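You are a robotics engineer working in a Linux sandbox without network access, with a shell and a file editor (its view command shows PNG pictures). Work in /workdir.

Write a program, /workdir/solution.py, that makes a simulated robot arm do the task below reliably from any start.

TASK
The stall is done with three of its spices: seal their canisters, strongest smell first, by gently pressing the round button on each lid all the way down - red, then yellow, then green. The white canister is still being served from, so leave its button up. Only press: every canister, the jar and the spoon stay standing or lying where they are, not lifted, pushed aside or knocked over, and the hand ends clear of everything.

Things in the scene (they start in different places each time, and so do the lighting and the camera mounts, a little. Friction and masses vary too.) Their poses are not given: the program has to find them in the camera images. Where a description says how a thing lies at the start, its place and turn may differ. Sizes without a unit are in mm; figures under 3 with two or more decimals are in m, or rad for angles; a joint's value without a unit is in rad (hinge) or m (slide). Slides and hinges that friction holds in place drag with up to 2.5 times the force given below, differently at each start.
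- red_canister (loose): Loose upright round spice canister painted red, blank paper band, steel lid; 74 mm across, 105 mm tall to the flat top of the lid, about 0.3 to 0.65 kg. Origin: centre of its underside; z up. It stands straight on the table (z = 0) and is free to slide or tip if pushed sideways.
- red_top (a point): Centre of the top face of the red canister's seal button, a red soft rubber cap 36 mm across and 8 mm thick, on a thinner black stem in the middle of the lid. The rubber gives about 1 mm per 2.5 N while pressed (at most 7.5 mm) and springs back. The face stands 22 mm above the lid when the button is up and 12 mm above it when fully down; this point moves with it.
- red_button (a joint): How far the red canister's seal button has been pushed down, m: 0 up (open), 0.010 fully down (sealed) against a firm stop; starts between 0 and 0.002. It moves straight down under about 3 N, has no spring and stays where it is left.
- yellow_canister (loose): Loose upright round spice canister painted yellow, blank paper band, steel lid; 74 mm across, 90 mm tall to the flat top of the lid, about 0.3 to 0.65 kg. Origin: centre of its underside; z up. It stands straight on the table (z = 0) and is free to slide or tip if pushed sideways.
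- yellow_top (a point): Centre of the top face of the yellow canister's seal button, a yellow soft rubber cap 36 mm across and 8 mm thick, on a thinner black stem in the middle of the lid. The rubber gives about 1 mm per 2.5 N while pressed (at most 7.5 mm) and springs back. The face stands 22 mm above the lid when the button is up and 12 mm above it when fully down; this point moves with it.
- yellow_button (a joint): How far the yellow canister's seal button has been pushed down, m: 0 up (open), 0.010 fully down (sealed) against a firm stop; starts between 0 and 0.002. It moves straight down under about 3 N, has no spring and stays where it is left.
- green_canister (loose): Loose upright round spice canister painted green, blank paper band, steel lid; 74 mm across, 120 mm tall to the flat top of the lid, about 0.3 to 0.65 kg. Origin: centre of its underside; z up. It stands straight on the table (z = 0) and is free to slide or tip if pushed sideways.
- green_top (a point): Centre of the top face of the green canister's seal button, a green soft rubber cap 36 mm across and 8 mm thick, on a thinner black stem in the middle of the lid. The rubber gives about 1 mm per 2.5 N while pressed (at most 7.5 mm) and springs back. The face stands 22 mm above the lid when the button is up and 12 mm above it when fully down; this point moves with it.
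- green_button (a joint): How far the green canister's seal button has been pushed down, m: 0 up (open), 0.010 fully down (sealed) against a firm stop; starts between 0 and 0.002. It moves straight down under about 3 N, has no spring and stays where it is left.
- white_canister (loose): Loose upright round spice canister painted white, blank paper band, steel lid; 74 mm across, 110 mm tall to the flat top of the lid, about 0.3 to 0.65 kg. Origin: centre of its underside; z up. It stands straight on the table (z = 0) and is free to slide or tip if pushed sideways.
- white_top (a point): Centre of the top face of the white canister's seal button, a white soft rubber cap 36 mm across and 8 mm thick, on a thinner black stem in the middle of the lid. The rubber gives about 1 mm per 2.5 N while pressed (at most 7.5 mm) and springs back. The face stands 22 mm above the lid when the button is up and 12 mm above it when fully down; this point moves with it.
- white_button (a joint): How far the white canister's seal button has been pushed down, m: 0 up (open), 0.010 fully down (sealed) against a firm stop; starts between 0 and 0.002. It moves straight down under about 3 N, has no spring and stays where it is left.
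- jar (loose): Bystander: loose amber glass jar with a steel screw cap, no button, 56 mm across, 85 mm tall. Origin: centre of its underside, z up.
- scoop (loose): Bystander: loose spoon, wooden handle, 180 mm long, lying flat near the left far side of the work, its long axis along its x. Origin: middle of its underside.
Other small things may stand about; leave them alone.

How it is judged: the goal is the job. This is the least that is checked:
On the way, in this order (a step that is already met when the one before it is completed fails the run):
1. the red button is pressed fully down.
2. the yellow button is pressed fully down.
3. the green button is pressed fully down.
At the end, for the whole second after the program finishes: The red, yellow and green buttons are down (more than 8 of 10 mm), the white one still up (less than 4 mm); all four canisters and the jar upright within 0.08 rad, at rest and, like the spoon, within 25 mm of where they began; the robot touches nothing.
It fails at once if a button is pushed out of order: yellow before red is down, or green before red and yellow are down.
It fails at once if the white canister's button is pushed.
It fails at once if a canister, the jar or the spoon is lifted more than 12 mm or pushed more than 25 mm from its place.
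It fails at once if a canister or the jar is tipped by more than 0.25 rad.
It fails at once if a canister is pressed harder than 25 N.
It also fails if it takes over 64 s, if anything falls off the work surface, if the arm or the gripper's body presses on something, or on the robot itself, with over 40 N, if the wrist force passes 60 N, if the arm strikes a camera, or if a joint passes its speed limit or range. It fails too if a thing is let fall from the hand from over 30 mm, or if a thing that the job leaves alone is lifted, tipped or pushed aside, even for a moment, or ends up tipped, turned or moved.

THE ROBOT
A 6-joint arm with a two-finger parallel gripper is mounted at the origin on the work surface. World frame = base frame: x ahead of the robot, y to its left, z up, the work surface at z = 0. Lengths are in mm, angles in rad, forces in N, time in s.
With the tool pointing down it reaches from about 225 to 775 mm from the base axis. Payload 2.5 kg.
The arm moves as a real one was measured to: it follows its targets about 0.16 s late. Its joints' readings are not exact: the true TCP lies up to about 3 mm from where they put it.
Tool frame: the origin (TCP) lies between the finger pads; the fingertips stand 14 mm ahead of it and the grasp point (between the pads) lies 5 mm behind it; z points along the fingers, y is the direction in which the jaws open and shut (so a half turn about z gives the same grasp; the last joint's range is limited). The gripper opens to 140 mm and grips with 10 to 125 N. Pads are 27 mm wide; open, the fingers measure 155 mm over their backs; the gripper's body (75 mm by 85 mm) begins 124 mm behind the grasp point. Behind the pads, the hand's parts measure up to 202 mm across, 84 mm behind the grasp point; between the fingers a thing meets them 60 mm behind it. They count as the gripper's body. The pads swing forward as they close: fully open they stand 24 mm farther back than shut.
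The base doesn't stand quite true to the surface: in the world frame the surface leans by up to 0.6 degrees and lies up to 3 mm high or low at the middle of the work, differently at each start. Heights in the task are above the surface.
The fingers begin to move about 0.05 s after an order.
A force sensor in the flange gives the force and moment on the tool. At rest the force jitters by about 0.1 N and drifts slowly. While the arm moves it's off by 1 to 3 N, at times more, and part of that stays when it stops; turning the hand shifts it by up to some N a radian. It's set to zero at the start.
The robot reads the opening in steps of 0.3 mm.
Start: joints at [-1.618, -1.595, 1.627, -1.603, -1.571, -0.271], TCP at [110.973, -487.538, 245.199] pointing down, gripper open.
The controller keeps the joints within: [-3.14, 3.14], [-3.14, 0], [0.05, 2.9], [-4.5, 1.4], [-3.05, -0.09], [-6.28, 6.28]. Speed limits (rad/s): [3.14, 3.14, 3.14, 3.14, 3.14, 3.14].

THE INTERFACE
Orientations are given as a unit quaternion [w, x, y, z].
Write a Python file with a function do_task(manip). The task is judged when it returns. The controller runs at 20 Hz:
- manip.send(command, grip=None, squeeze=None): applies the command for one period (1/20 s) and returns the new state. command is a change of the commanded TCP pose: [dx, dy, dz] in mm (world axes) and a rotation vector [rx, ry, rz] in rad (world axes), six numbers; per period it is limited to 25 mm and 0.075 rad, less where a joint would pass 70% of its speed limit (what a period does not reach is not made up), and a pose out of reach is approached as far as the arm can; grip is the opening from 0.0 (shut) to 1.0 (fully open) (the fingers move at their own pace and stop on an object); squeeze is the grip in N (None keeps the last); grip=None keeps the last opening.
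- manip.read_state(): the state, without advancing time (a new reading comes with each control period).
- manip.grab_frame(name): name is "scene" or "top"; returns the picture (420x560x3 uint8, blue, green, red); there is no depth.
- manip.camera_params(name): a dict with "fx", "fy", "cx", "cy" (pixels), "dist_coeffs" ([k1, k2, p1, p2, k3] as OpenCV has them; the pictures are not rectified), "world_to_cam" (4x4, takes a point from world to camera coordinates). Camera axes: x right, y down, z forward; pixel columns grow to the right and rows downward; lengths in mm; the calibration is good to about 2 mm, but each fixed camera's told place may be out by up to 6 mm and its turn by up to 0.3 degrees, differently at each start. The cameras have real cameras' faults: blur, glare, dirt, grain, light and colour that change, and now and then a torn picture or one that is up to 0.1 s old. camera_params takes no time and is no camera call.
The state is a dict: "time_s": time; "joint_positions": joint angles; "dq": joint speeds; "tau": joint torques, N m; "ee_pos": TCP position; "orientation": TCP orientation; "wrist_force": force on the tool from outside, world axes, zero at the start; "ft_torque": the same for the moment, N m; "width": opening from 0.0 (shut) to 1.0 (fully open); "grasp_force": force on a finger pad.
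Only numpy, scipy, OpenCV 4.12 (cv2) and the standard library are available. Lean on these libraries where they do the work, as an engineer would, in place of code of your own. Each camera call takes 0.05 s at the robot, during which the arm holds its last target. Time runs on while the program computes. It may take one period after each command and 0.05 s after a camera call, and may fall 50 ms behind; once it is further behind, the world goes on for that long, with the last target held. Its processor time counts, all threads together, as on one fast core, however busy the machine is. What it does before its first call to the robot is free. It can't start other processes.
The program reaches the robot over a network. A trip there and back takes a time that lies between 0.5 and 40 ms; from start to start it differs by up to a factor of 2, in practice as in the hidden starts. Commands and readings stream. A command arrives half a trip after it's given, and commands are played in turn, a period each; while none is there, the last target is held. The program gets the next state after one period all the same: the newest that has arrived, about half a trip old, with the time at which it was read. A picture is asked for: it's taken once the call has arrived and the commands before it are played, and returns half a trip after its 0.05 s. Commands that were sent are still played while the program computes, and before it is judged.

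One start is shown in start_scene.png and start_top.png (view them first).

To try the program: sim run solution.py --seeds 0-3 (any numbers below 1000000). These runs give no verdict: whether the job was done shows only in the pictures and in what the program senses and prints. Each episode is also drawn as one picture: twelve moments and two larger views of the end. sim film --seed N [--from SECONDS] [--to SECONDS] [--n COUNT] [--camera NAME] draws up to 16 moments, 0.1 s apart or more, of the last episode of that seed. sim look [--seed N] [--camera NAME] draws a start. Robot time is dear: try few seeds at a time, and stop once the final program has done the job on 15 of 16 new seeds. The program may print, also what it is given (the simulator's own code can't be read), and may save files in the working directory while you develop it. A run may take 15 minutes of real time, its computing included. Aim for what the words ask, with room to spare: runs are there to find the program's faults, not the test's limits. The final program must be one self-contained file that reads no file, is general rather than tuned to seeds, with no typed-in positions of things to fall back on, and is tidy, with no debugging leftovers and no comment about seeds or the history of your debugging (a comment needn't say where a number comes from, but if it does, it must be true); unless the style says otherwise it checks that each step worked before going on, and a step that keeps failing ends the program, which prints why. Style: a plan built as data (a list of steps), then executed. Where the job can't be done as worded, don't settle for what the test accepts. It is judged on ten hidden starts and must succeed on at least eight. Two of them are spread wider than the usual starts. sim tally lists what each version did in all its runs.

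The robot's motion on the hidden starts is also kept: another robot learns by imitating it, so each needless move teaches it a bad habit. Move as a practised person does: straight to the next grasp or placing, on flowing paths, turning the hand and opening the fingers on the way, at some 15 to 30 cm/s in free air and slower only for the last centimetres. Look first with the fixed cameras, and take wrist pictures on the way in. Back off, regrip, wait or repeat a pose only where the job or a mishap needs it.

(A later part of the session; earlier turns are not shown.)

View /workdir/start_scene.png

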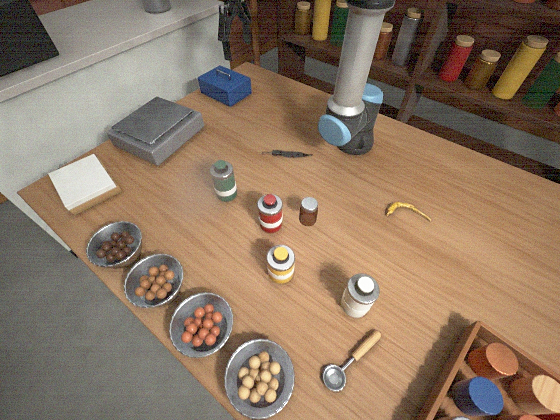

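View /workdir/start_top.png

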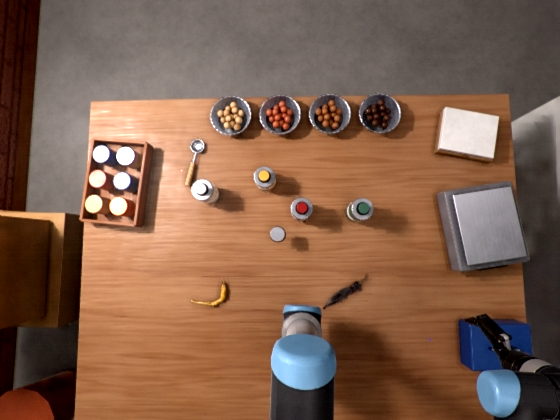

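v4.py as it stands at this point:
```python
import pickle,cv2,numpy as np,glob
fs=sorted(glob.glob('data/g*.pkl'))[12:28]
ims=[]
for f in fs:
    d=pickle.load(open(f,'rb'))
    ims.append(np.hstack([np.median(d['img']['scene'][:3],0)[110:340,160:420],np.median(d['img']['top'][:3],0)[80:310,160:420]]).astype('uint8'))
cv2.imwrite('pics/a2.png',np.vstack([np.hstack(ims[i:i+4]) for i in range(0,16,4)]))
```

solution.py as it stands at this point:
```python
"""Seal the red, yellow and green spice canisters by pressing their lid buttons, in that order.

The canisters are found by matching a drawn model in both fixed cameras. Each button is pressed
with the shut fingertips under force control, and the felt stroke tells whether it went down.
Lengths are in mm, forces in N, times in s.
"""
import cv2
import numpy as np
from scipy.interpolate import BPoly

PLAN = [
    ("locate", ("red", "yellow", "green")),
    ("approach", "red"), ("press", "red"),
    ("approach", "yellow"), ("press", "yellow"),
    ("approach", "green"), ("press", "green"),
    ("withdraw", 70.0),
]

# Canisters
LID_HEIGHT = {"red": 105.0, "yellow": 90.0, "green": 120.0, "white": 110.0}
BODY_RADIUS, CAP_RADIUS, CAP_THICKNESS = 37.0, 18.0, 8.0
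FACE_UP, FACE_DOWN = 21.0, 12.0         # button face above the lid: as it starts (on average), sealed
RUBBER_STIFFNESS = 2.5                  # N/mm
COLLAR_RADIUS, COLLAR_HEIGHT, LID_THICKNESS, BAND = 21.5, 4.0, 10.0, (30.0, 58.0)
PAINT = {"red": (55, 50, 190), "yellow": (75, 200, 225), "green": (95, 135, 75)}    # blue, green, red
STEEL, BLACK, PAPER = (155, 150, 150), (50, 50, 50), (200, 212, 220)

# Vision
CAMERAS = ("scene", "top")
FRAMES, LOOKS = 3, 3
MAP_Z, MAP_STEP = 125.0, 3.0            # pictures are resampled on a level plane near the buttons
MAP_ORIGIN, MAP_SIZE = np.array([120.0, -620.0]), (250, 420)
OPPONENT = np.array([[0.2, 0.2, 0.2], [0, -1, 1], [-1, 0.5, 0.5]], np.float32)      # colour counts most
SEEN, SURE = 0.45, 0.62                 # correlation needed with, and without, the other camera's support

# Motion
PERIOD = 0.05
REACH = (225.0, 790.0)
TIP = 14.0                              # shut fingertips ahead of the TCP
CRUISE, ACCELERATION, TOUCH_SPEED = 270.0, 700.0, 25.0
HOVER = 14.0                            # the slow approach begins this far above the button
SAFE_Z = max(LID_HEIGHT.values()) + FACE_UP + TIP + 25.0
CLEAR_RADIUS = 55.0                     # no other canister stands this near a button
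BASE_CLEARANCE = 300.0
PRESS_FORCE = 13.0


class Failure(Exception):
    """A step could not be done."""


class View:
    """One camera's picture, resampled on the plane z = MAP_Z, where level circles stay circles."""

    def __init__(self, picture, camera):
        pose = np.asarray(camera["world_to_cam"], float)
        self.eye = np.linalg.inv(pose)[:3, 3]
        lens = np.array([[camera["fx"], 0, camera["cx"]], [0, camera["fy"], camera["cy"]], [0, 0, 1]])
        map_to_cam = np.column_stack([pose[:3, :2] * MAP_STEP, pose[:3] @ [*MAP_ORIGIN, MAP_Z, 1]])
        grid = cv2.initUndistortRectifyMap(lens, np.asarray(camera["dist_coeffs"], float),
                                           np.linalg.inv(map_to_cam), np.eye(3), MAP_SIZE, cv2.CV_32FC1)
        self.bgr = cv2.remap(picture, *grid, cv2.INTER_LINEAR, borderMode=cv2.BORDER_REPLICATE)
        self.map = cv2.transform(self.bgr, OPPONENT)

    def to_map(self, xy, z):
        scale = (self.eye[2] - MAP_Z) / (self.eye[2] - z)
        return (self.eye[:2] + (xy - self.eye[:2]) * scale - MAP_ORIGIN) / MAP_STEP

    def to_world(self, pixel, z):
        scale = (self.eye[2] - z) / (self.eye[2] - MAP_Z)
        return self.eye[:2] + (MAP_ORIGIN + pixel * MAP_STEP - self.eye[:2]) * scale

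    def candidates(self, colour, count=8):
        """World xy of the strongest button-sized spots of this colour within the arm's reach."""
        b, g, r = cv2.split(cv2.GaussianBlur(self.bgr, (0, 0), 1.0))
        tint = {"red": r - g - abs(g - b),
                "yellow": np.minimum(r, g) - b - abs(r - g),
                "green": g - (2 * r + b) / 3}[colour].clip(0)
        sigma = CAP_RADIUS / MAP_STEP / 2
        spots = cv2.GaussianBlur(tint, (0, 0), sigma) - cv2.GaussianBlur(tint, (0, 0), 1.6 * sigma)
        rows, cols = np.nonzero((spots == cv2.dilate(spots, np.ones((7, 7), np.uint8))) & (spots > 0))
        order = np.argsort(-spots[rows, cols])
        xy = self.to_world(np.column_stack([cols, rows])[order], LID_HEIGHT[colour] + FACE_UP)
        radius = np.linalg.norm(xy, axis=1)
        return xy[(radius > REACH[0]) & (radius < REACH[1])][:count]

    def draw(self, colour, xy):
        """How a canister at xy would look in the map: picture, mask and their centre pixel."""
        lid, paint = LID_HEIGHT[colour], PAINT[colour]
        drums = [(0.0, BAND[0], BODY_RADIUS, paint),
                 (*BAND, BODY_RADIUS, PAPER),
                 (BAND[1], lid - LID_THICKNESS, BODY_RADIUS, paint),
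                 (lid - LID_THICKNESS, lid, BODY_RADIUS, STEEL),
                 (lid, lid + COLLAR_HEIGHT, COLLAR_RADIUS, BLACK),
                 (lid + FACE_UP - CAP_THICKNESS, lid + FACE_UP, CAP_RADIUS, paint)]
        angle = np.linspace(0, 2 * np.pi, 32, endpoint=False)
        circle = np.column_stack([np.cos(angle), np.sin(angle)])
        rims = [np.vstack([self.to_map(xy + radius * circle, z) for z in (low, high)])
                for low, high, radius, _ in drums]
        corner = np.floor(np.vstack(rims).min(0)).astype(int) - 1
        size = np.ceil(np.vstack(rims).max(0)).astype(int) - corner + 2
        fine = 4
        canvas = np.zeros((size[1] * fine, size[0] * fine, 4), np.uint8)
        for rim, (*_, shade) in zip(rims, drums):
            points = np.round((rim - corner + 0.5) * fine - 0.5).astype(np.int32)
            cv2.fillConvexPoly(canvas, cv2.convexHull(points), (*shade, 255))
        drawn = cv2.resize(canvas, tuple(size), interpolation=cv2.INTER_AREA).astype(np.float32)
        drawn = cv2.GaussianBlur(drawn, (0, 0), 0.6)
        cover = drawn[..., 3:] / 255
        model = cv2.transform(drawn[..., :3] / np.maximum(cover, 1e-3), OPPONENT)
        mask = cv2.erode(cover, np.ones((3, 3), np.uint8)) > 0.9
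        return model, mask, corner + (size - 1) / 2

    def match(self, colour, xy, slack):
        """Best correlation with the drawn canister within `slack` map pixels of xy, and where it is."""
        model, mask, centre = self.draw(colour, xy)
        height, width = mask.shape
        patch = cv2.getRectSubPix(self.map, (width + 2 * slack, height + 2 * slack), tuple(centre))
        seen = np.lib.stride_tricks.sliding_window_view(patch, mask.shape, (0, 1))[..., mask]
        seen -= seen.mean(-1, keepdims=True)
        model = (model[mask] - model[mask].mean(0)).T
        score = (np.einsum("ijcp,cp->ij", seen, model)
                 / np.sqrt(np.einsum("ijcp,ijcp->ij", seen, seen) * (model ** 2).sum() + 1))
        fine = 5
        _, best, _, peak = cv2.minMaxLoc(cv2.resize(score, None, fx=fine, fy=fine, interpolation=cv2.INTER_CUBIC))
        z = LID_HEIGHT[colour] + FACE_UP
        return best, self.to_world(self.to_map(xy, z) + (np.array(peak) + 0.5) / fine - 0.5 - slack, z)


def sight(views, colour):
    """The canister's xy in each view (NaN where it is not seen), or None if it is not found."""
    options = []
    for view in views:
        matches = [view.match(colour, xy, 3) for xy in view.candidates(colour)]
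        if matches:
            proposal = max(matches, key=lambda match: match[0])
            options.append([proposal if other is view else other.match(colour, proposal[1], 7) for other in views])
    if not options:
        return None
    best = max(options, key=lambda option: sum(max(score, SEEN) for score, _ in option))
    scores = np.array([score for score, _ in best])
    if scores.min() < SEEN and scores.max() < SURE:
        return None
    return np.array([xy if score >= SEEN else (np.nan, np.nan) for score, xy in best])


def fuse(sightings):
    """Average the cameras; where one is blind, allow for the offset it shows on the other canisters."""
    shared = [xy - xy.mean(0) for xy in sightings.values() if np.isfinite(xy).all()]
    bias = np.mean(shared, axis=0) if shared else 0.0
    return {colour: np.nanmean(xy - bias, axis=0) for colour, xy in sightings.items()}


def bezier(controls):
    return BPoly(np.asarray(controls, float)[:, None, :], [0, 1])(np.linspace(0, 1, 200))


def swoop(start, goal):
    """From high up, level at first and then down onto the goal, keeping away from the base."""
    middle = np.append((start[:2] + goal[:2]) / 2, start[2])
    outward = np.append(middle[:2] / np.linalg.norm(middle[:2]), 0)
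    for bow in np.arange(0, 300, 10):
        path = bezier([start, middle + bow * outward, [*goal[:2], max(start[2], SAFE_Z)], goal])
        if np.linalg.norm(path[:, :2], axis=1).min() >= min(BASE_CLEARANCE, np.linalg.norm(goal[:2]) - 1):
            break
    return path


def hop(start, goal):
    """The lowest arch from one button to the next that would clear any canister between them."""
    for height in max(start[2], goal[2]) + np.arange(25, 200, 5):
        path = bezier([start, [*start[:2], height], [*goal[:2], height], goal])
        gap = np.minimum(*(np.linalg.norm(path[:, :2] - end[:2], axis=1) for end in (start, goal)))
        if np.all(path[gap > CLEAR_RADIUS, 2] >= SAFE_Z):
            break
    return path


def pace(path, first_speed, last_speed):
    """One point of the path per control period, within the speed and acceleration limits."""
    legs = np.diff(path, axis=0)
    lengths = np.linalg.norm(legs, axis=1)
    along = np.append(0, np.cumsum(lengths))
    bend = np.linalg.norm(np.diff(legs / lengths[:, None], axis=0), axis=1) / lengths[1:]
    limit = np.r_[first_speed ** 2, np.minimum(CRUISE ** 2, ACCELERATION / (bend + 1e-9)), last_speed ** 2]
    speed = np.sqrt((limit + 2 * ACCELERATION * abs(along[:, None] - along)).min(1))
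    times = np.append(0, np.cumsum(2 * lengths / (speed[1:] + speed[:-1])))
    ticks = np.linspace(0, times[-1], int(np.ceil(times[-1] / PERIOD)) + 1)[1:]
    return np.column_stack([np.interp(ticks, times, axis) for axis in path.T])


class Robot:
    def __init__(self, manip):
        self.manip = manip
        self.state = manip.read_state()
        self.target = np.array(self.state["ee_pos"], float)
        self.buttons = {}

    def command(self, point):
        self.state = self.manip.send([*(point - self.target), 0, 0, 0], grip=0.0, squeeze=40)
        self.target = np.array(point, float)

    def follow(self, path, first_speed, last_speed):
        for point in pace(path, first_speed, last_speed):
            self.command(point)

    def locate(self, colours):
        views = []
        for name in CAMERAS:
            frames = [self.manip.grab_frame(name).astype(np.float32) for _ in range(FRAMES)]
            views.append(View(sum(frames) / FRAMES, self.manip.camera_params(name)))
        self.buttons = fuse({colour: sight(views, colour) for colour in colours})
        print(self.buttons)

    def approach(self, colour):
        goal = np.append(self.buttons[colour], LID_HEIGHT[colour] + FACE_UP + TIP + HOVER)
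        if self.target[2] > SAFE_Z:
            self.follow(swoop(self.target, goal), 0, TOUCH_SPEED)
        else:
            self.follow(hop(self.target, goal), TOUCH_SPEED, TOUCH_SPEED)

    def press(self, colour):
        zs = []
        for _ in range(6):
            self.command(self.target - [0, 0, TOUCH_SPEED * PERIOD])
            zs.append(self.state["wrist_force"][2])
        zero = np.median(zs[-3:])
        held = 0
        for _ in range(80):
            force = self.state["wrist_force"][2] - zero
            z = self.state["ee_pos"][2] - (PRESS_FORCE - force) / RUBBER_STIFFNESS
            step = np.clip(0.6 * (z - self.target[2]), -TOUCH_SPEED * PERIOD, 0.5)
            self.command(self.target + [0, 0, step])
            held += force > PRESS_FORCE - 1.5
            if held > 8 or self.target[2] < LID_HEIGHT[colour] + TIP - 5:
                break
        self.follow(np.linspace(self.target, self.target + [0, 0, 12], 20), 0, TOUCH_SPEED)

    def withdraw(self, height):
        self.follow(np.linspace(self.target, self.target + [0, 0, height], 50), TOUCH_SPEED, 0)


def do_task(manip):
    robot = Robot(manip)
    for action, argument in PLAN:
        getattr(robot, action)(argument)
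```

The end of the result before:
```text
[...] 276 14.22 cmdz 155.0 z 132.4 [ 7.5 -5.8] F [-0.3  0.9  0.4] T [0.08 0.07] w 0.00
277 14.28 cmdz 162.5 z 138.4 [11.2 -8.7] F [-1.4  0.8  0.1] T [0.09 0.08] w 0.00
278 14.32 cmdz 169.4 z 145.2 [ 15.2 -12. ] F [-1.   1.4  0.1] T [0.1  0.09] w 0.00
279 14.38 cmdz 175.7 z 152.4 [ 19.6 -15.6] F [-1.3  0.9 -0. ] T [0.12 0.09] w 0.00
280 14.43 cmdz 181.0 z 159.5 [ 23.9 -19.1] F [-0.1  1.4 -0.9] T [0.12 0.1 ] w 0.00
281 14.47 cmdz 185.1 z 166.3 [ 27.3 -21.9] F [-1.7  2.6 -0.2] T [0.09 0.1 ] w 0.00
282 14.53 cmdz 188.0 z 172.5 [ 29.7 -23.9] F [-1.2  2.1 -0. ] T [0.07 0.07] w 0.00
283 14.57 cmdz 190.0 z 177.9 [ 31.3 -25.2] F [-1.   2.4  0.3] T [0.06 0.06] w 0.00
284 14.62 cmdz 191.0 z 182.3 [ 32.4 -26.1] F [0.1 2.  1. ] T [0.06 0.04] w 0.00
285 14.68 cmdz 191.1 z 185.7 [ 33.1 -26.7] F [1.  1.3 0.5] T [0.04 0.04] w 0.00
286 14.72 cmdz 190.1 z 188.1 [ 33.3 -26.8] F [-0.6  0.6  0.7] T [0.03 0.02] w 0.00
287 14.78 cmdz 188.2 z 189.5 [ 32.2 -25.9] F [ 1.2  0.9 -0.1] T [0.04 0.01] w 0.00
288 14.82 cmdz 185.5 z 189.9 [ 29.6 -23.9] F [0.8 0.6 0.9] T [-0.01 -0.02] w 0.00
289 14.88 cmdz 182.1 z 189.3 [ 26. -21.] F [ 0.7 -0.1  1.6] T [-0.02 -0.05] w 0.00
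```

```bash
cd /workdir; cat > t3.py <<'E'
import solution as S, numpy as np, pickle, glob, cv2, sys
cv2.setNumThreads(1)
from solution import *
def match(self, colour, xy, slack):
    S.STEEL=(155,150,150); model, mask, centre = self.draw(colour, xy)
    S.STEEL=(205,200,200); lid=(self.draw(colour, xy)[0]-model)[mask]; lid=(lid-lid.mean(0)).T; lid/=np.linalg.norm(lid)
    height, width = mask.shape
    patch = cv2.getRectSubPix(self.map, (width + 2 * slack, height + 2 * slack), tuple(centre))
    seen = np.lib.stride_tricks.sliding_window_view(patch, mask.shape, (0, 1))[..., mask]
    seen -= seen.mean(-1, keepdims=True)
    model = (model[mask] - model[mask].mean(0)).T
    model-=lid*(lid*model).sum()
    score = (np.einsum("ijcp,cp->ij", seen, model)/ np.sqrt((np.einsum("ijcp,ijcp->ij", seen, seen)-np.einsum("ijcp,cp->ij", seen, lid)**2).clip(0) * (model ** 2).sum() + 1))
    fine = 5
    _, best, _, peak = cv2.minMaxLoc(cv2.resize(score, None, fx=fine, fy=fine, interpolation=cv2.INTER_CUBIC))
    z = LID_HEIGHT[colour] + FACE_UP
    return best, self.to_world(self.to_map(xy, z) + (np.array(peak) + 0.5) / fine - 0.5 - slack, z)
D=[pickle.load(open(f,'rb')) for f in sorted(glob.glob('data/g*.pkl'))]
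V=[[View(np.mean(d['img'][n][:3],0).astype('f4'),d['cam'][n]) for n in CAMERAS] for d in D]
T=[fuse({c:sight(v,c) for c in PAINT}) for v in V]
def ev(name):
    out={}
    for k,(v2,t) in enumerate(zip(V,T)):
        for c in PAINT:
            for n,v in zip(CAMERAS,v2):
                m=[v.match(c,p,3) for p in v.candidates(c)]
                tr=max([s for s,p in m if np.linalg.norm(p-t[c])<16]+[0]); fa=max([s for s,p in m if np.linalg.norm(p-t[c])>30]+[0])
                out.setdefault((c,n),[]).append((tr,fa))
    print(name)
    for k,a in out.items():
        a=np.array(a);print('  ',k,'true',np.sort(a[:,0])[[0,1,2,14]].round(2),'false',np.sort(a[:,1])[[-1,-2,-3]].round(2))
ev('base')
old=View.match
View.match=match; ev('lid free')
View.match=old
S.PAINT['green']=(95,140,85); S.PAPER=(195,205,210); S.BODY_RADIUS=36;ev('r36')
E
python3 t3.py
```

```text
base
   ('red', 'scene') true [0.76 0.78 0.82 0.9 ] false [0.34 0.33 0.32]
   ('red', 'top') true [0.76 0.77 0.82 0.92] false [0.53 0.52 0.52]
   ('yellow', 'scene') true [0.76 0.78 0.78 0.9 ] false [0.42 0.39 0.39]
   ('yellow', 'top') true [0.   0.69 0.7  0.89] false [0.5  0.5  0.48]
   ('green', 'scene') true [0.54 0.58 0.61 0.79] false [0.31 0.28 0.28]
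   ('green', 'top') true [0.53 0.53 0.57 0.7 ] false [0.37 0.33 0.31]
lid free
   ('red', 'scene') true [0.75 0.79 0.82 0.91] false [0.39 0.38 0.37]
   ('red', 'top') true [0.75 0.77 0.82 0.92] false [0.55 0.53 0.53]
   ('yellow', 'scene') true [0.78 0.79 0.81 0.91] false [0.49 0.39 0.39]
   ('yellow', 'top') true [0.   0.69 0.7  0.89] false [0.52 0.51 0.48]
   ('green', 'scene') true [0.47 0.55 0.56 0.8 ] false [0.34 0.34 0.31]
   ('green', 'top') true [0.42 0.44 0.45 0.65] false [0.39 0.37 0.33]
r36
   ('red', 'scene') true [0.75 0.8  0.82 0.9 ] false [0.36 0.35 0.34]
   ('red', 'top') true [0.78 0.8  0.85 0.92] false [0.53 0.52 0.51]
   ('yellow', 'scene') true [0.75 0.8  0.8  0.89] false [0.38 0.37 0.36]
   ('yellow', 'top') true [0.   0.72 0.72 0.86] false [0.53 0.53 0.5 ]
   ('green', 'scene') true [0.63 0.63 0.66 0.76] false [0.31 0.3  0.27]
   ('green', 'top') true [0.56 0.57 0.6  0.68] false [0.41 0.39 0.36]
```

```bash
cd /workdir; cat > t4.py <<'E'
import solution as S, numpy as np, pickle, glob, cv2
from solution import *
D=[pickle.load(open(f,'rb')) for f in sorted(glob.glob('data/g*.pkl'))]
V=[[View(np.mean(d['img'][n][:3],0).astype('f4'),d['cam'][n]) for n in CAMERAS] for d in D]
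rows=[]
for j in (0,1):
    L=[]
    for v in V:
        xy=sight(v,'green')[j]; s,_=v[j].match('green',xy,3); m,k,c=v[j].draw('green',xy)
        p=cv2.getRectSubPix(v[j].bgr,k.shape[::-1],tuple(c)); m=cv2.transform(m,np.linalg.inv(OPPONENT))*k[...,None]
        im=np.zeros((120,56,3),'f4');h,w=min(60,k.shape[0]),min(56,k.shape[1]);im[:h,:w]=p[:h,:w];im[60:60+h,:w]=m[:h,:w];L.append((s,im))
    L.sort(key=lambda a:a[0]); rows.append(np.hstack([a[1] for a in L[:6]+L[-1:]]))
cv2.imwrite('pics/gr.png',cv2.resize(np.vstack(rows).clip(0,255).astype('u1'),None,fx=4.5,fy=4.5,interpolation=cv2.INTER_NEAREST))
E
python3 t4.py
```

View /workdir/pics/gr.png

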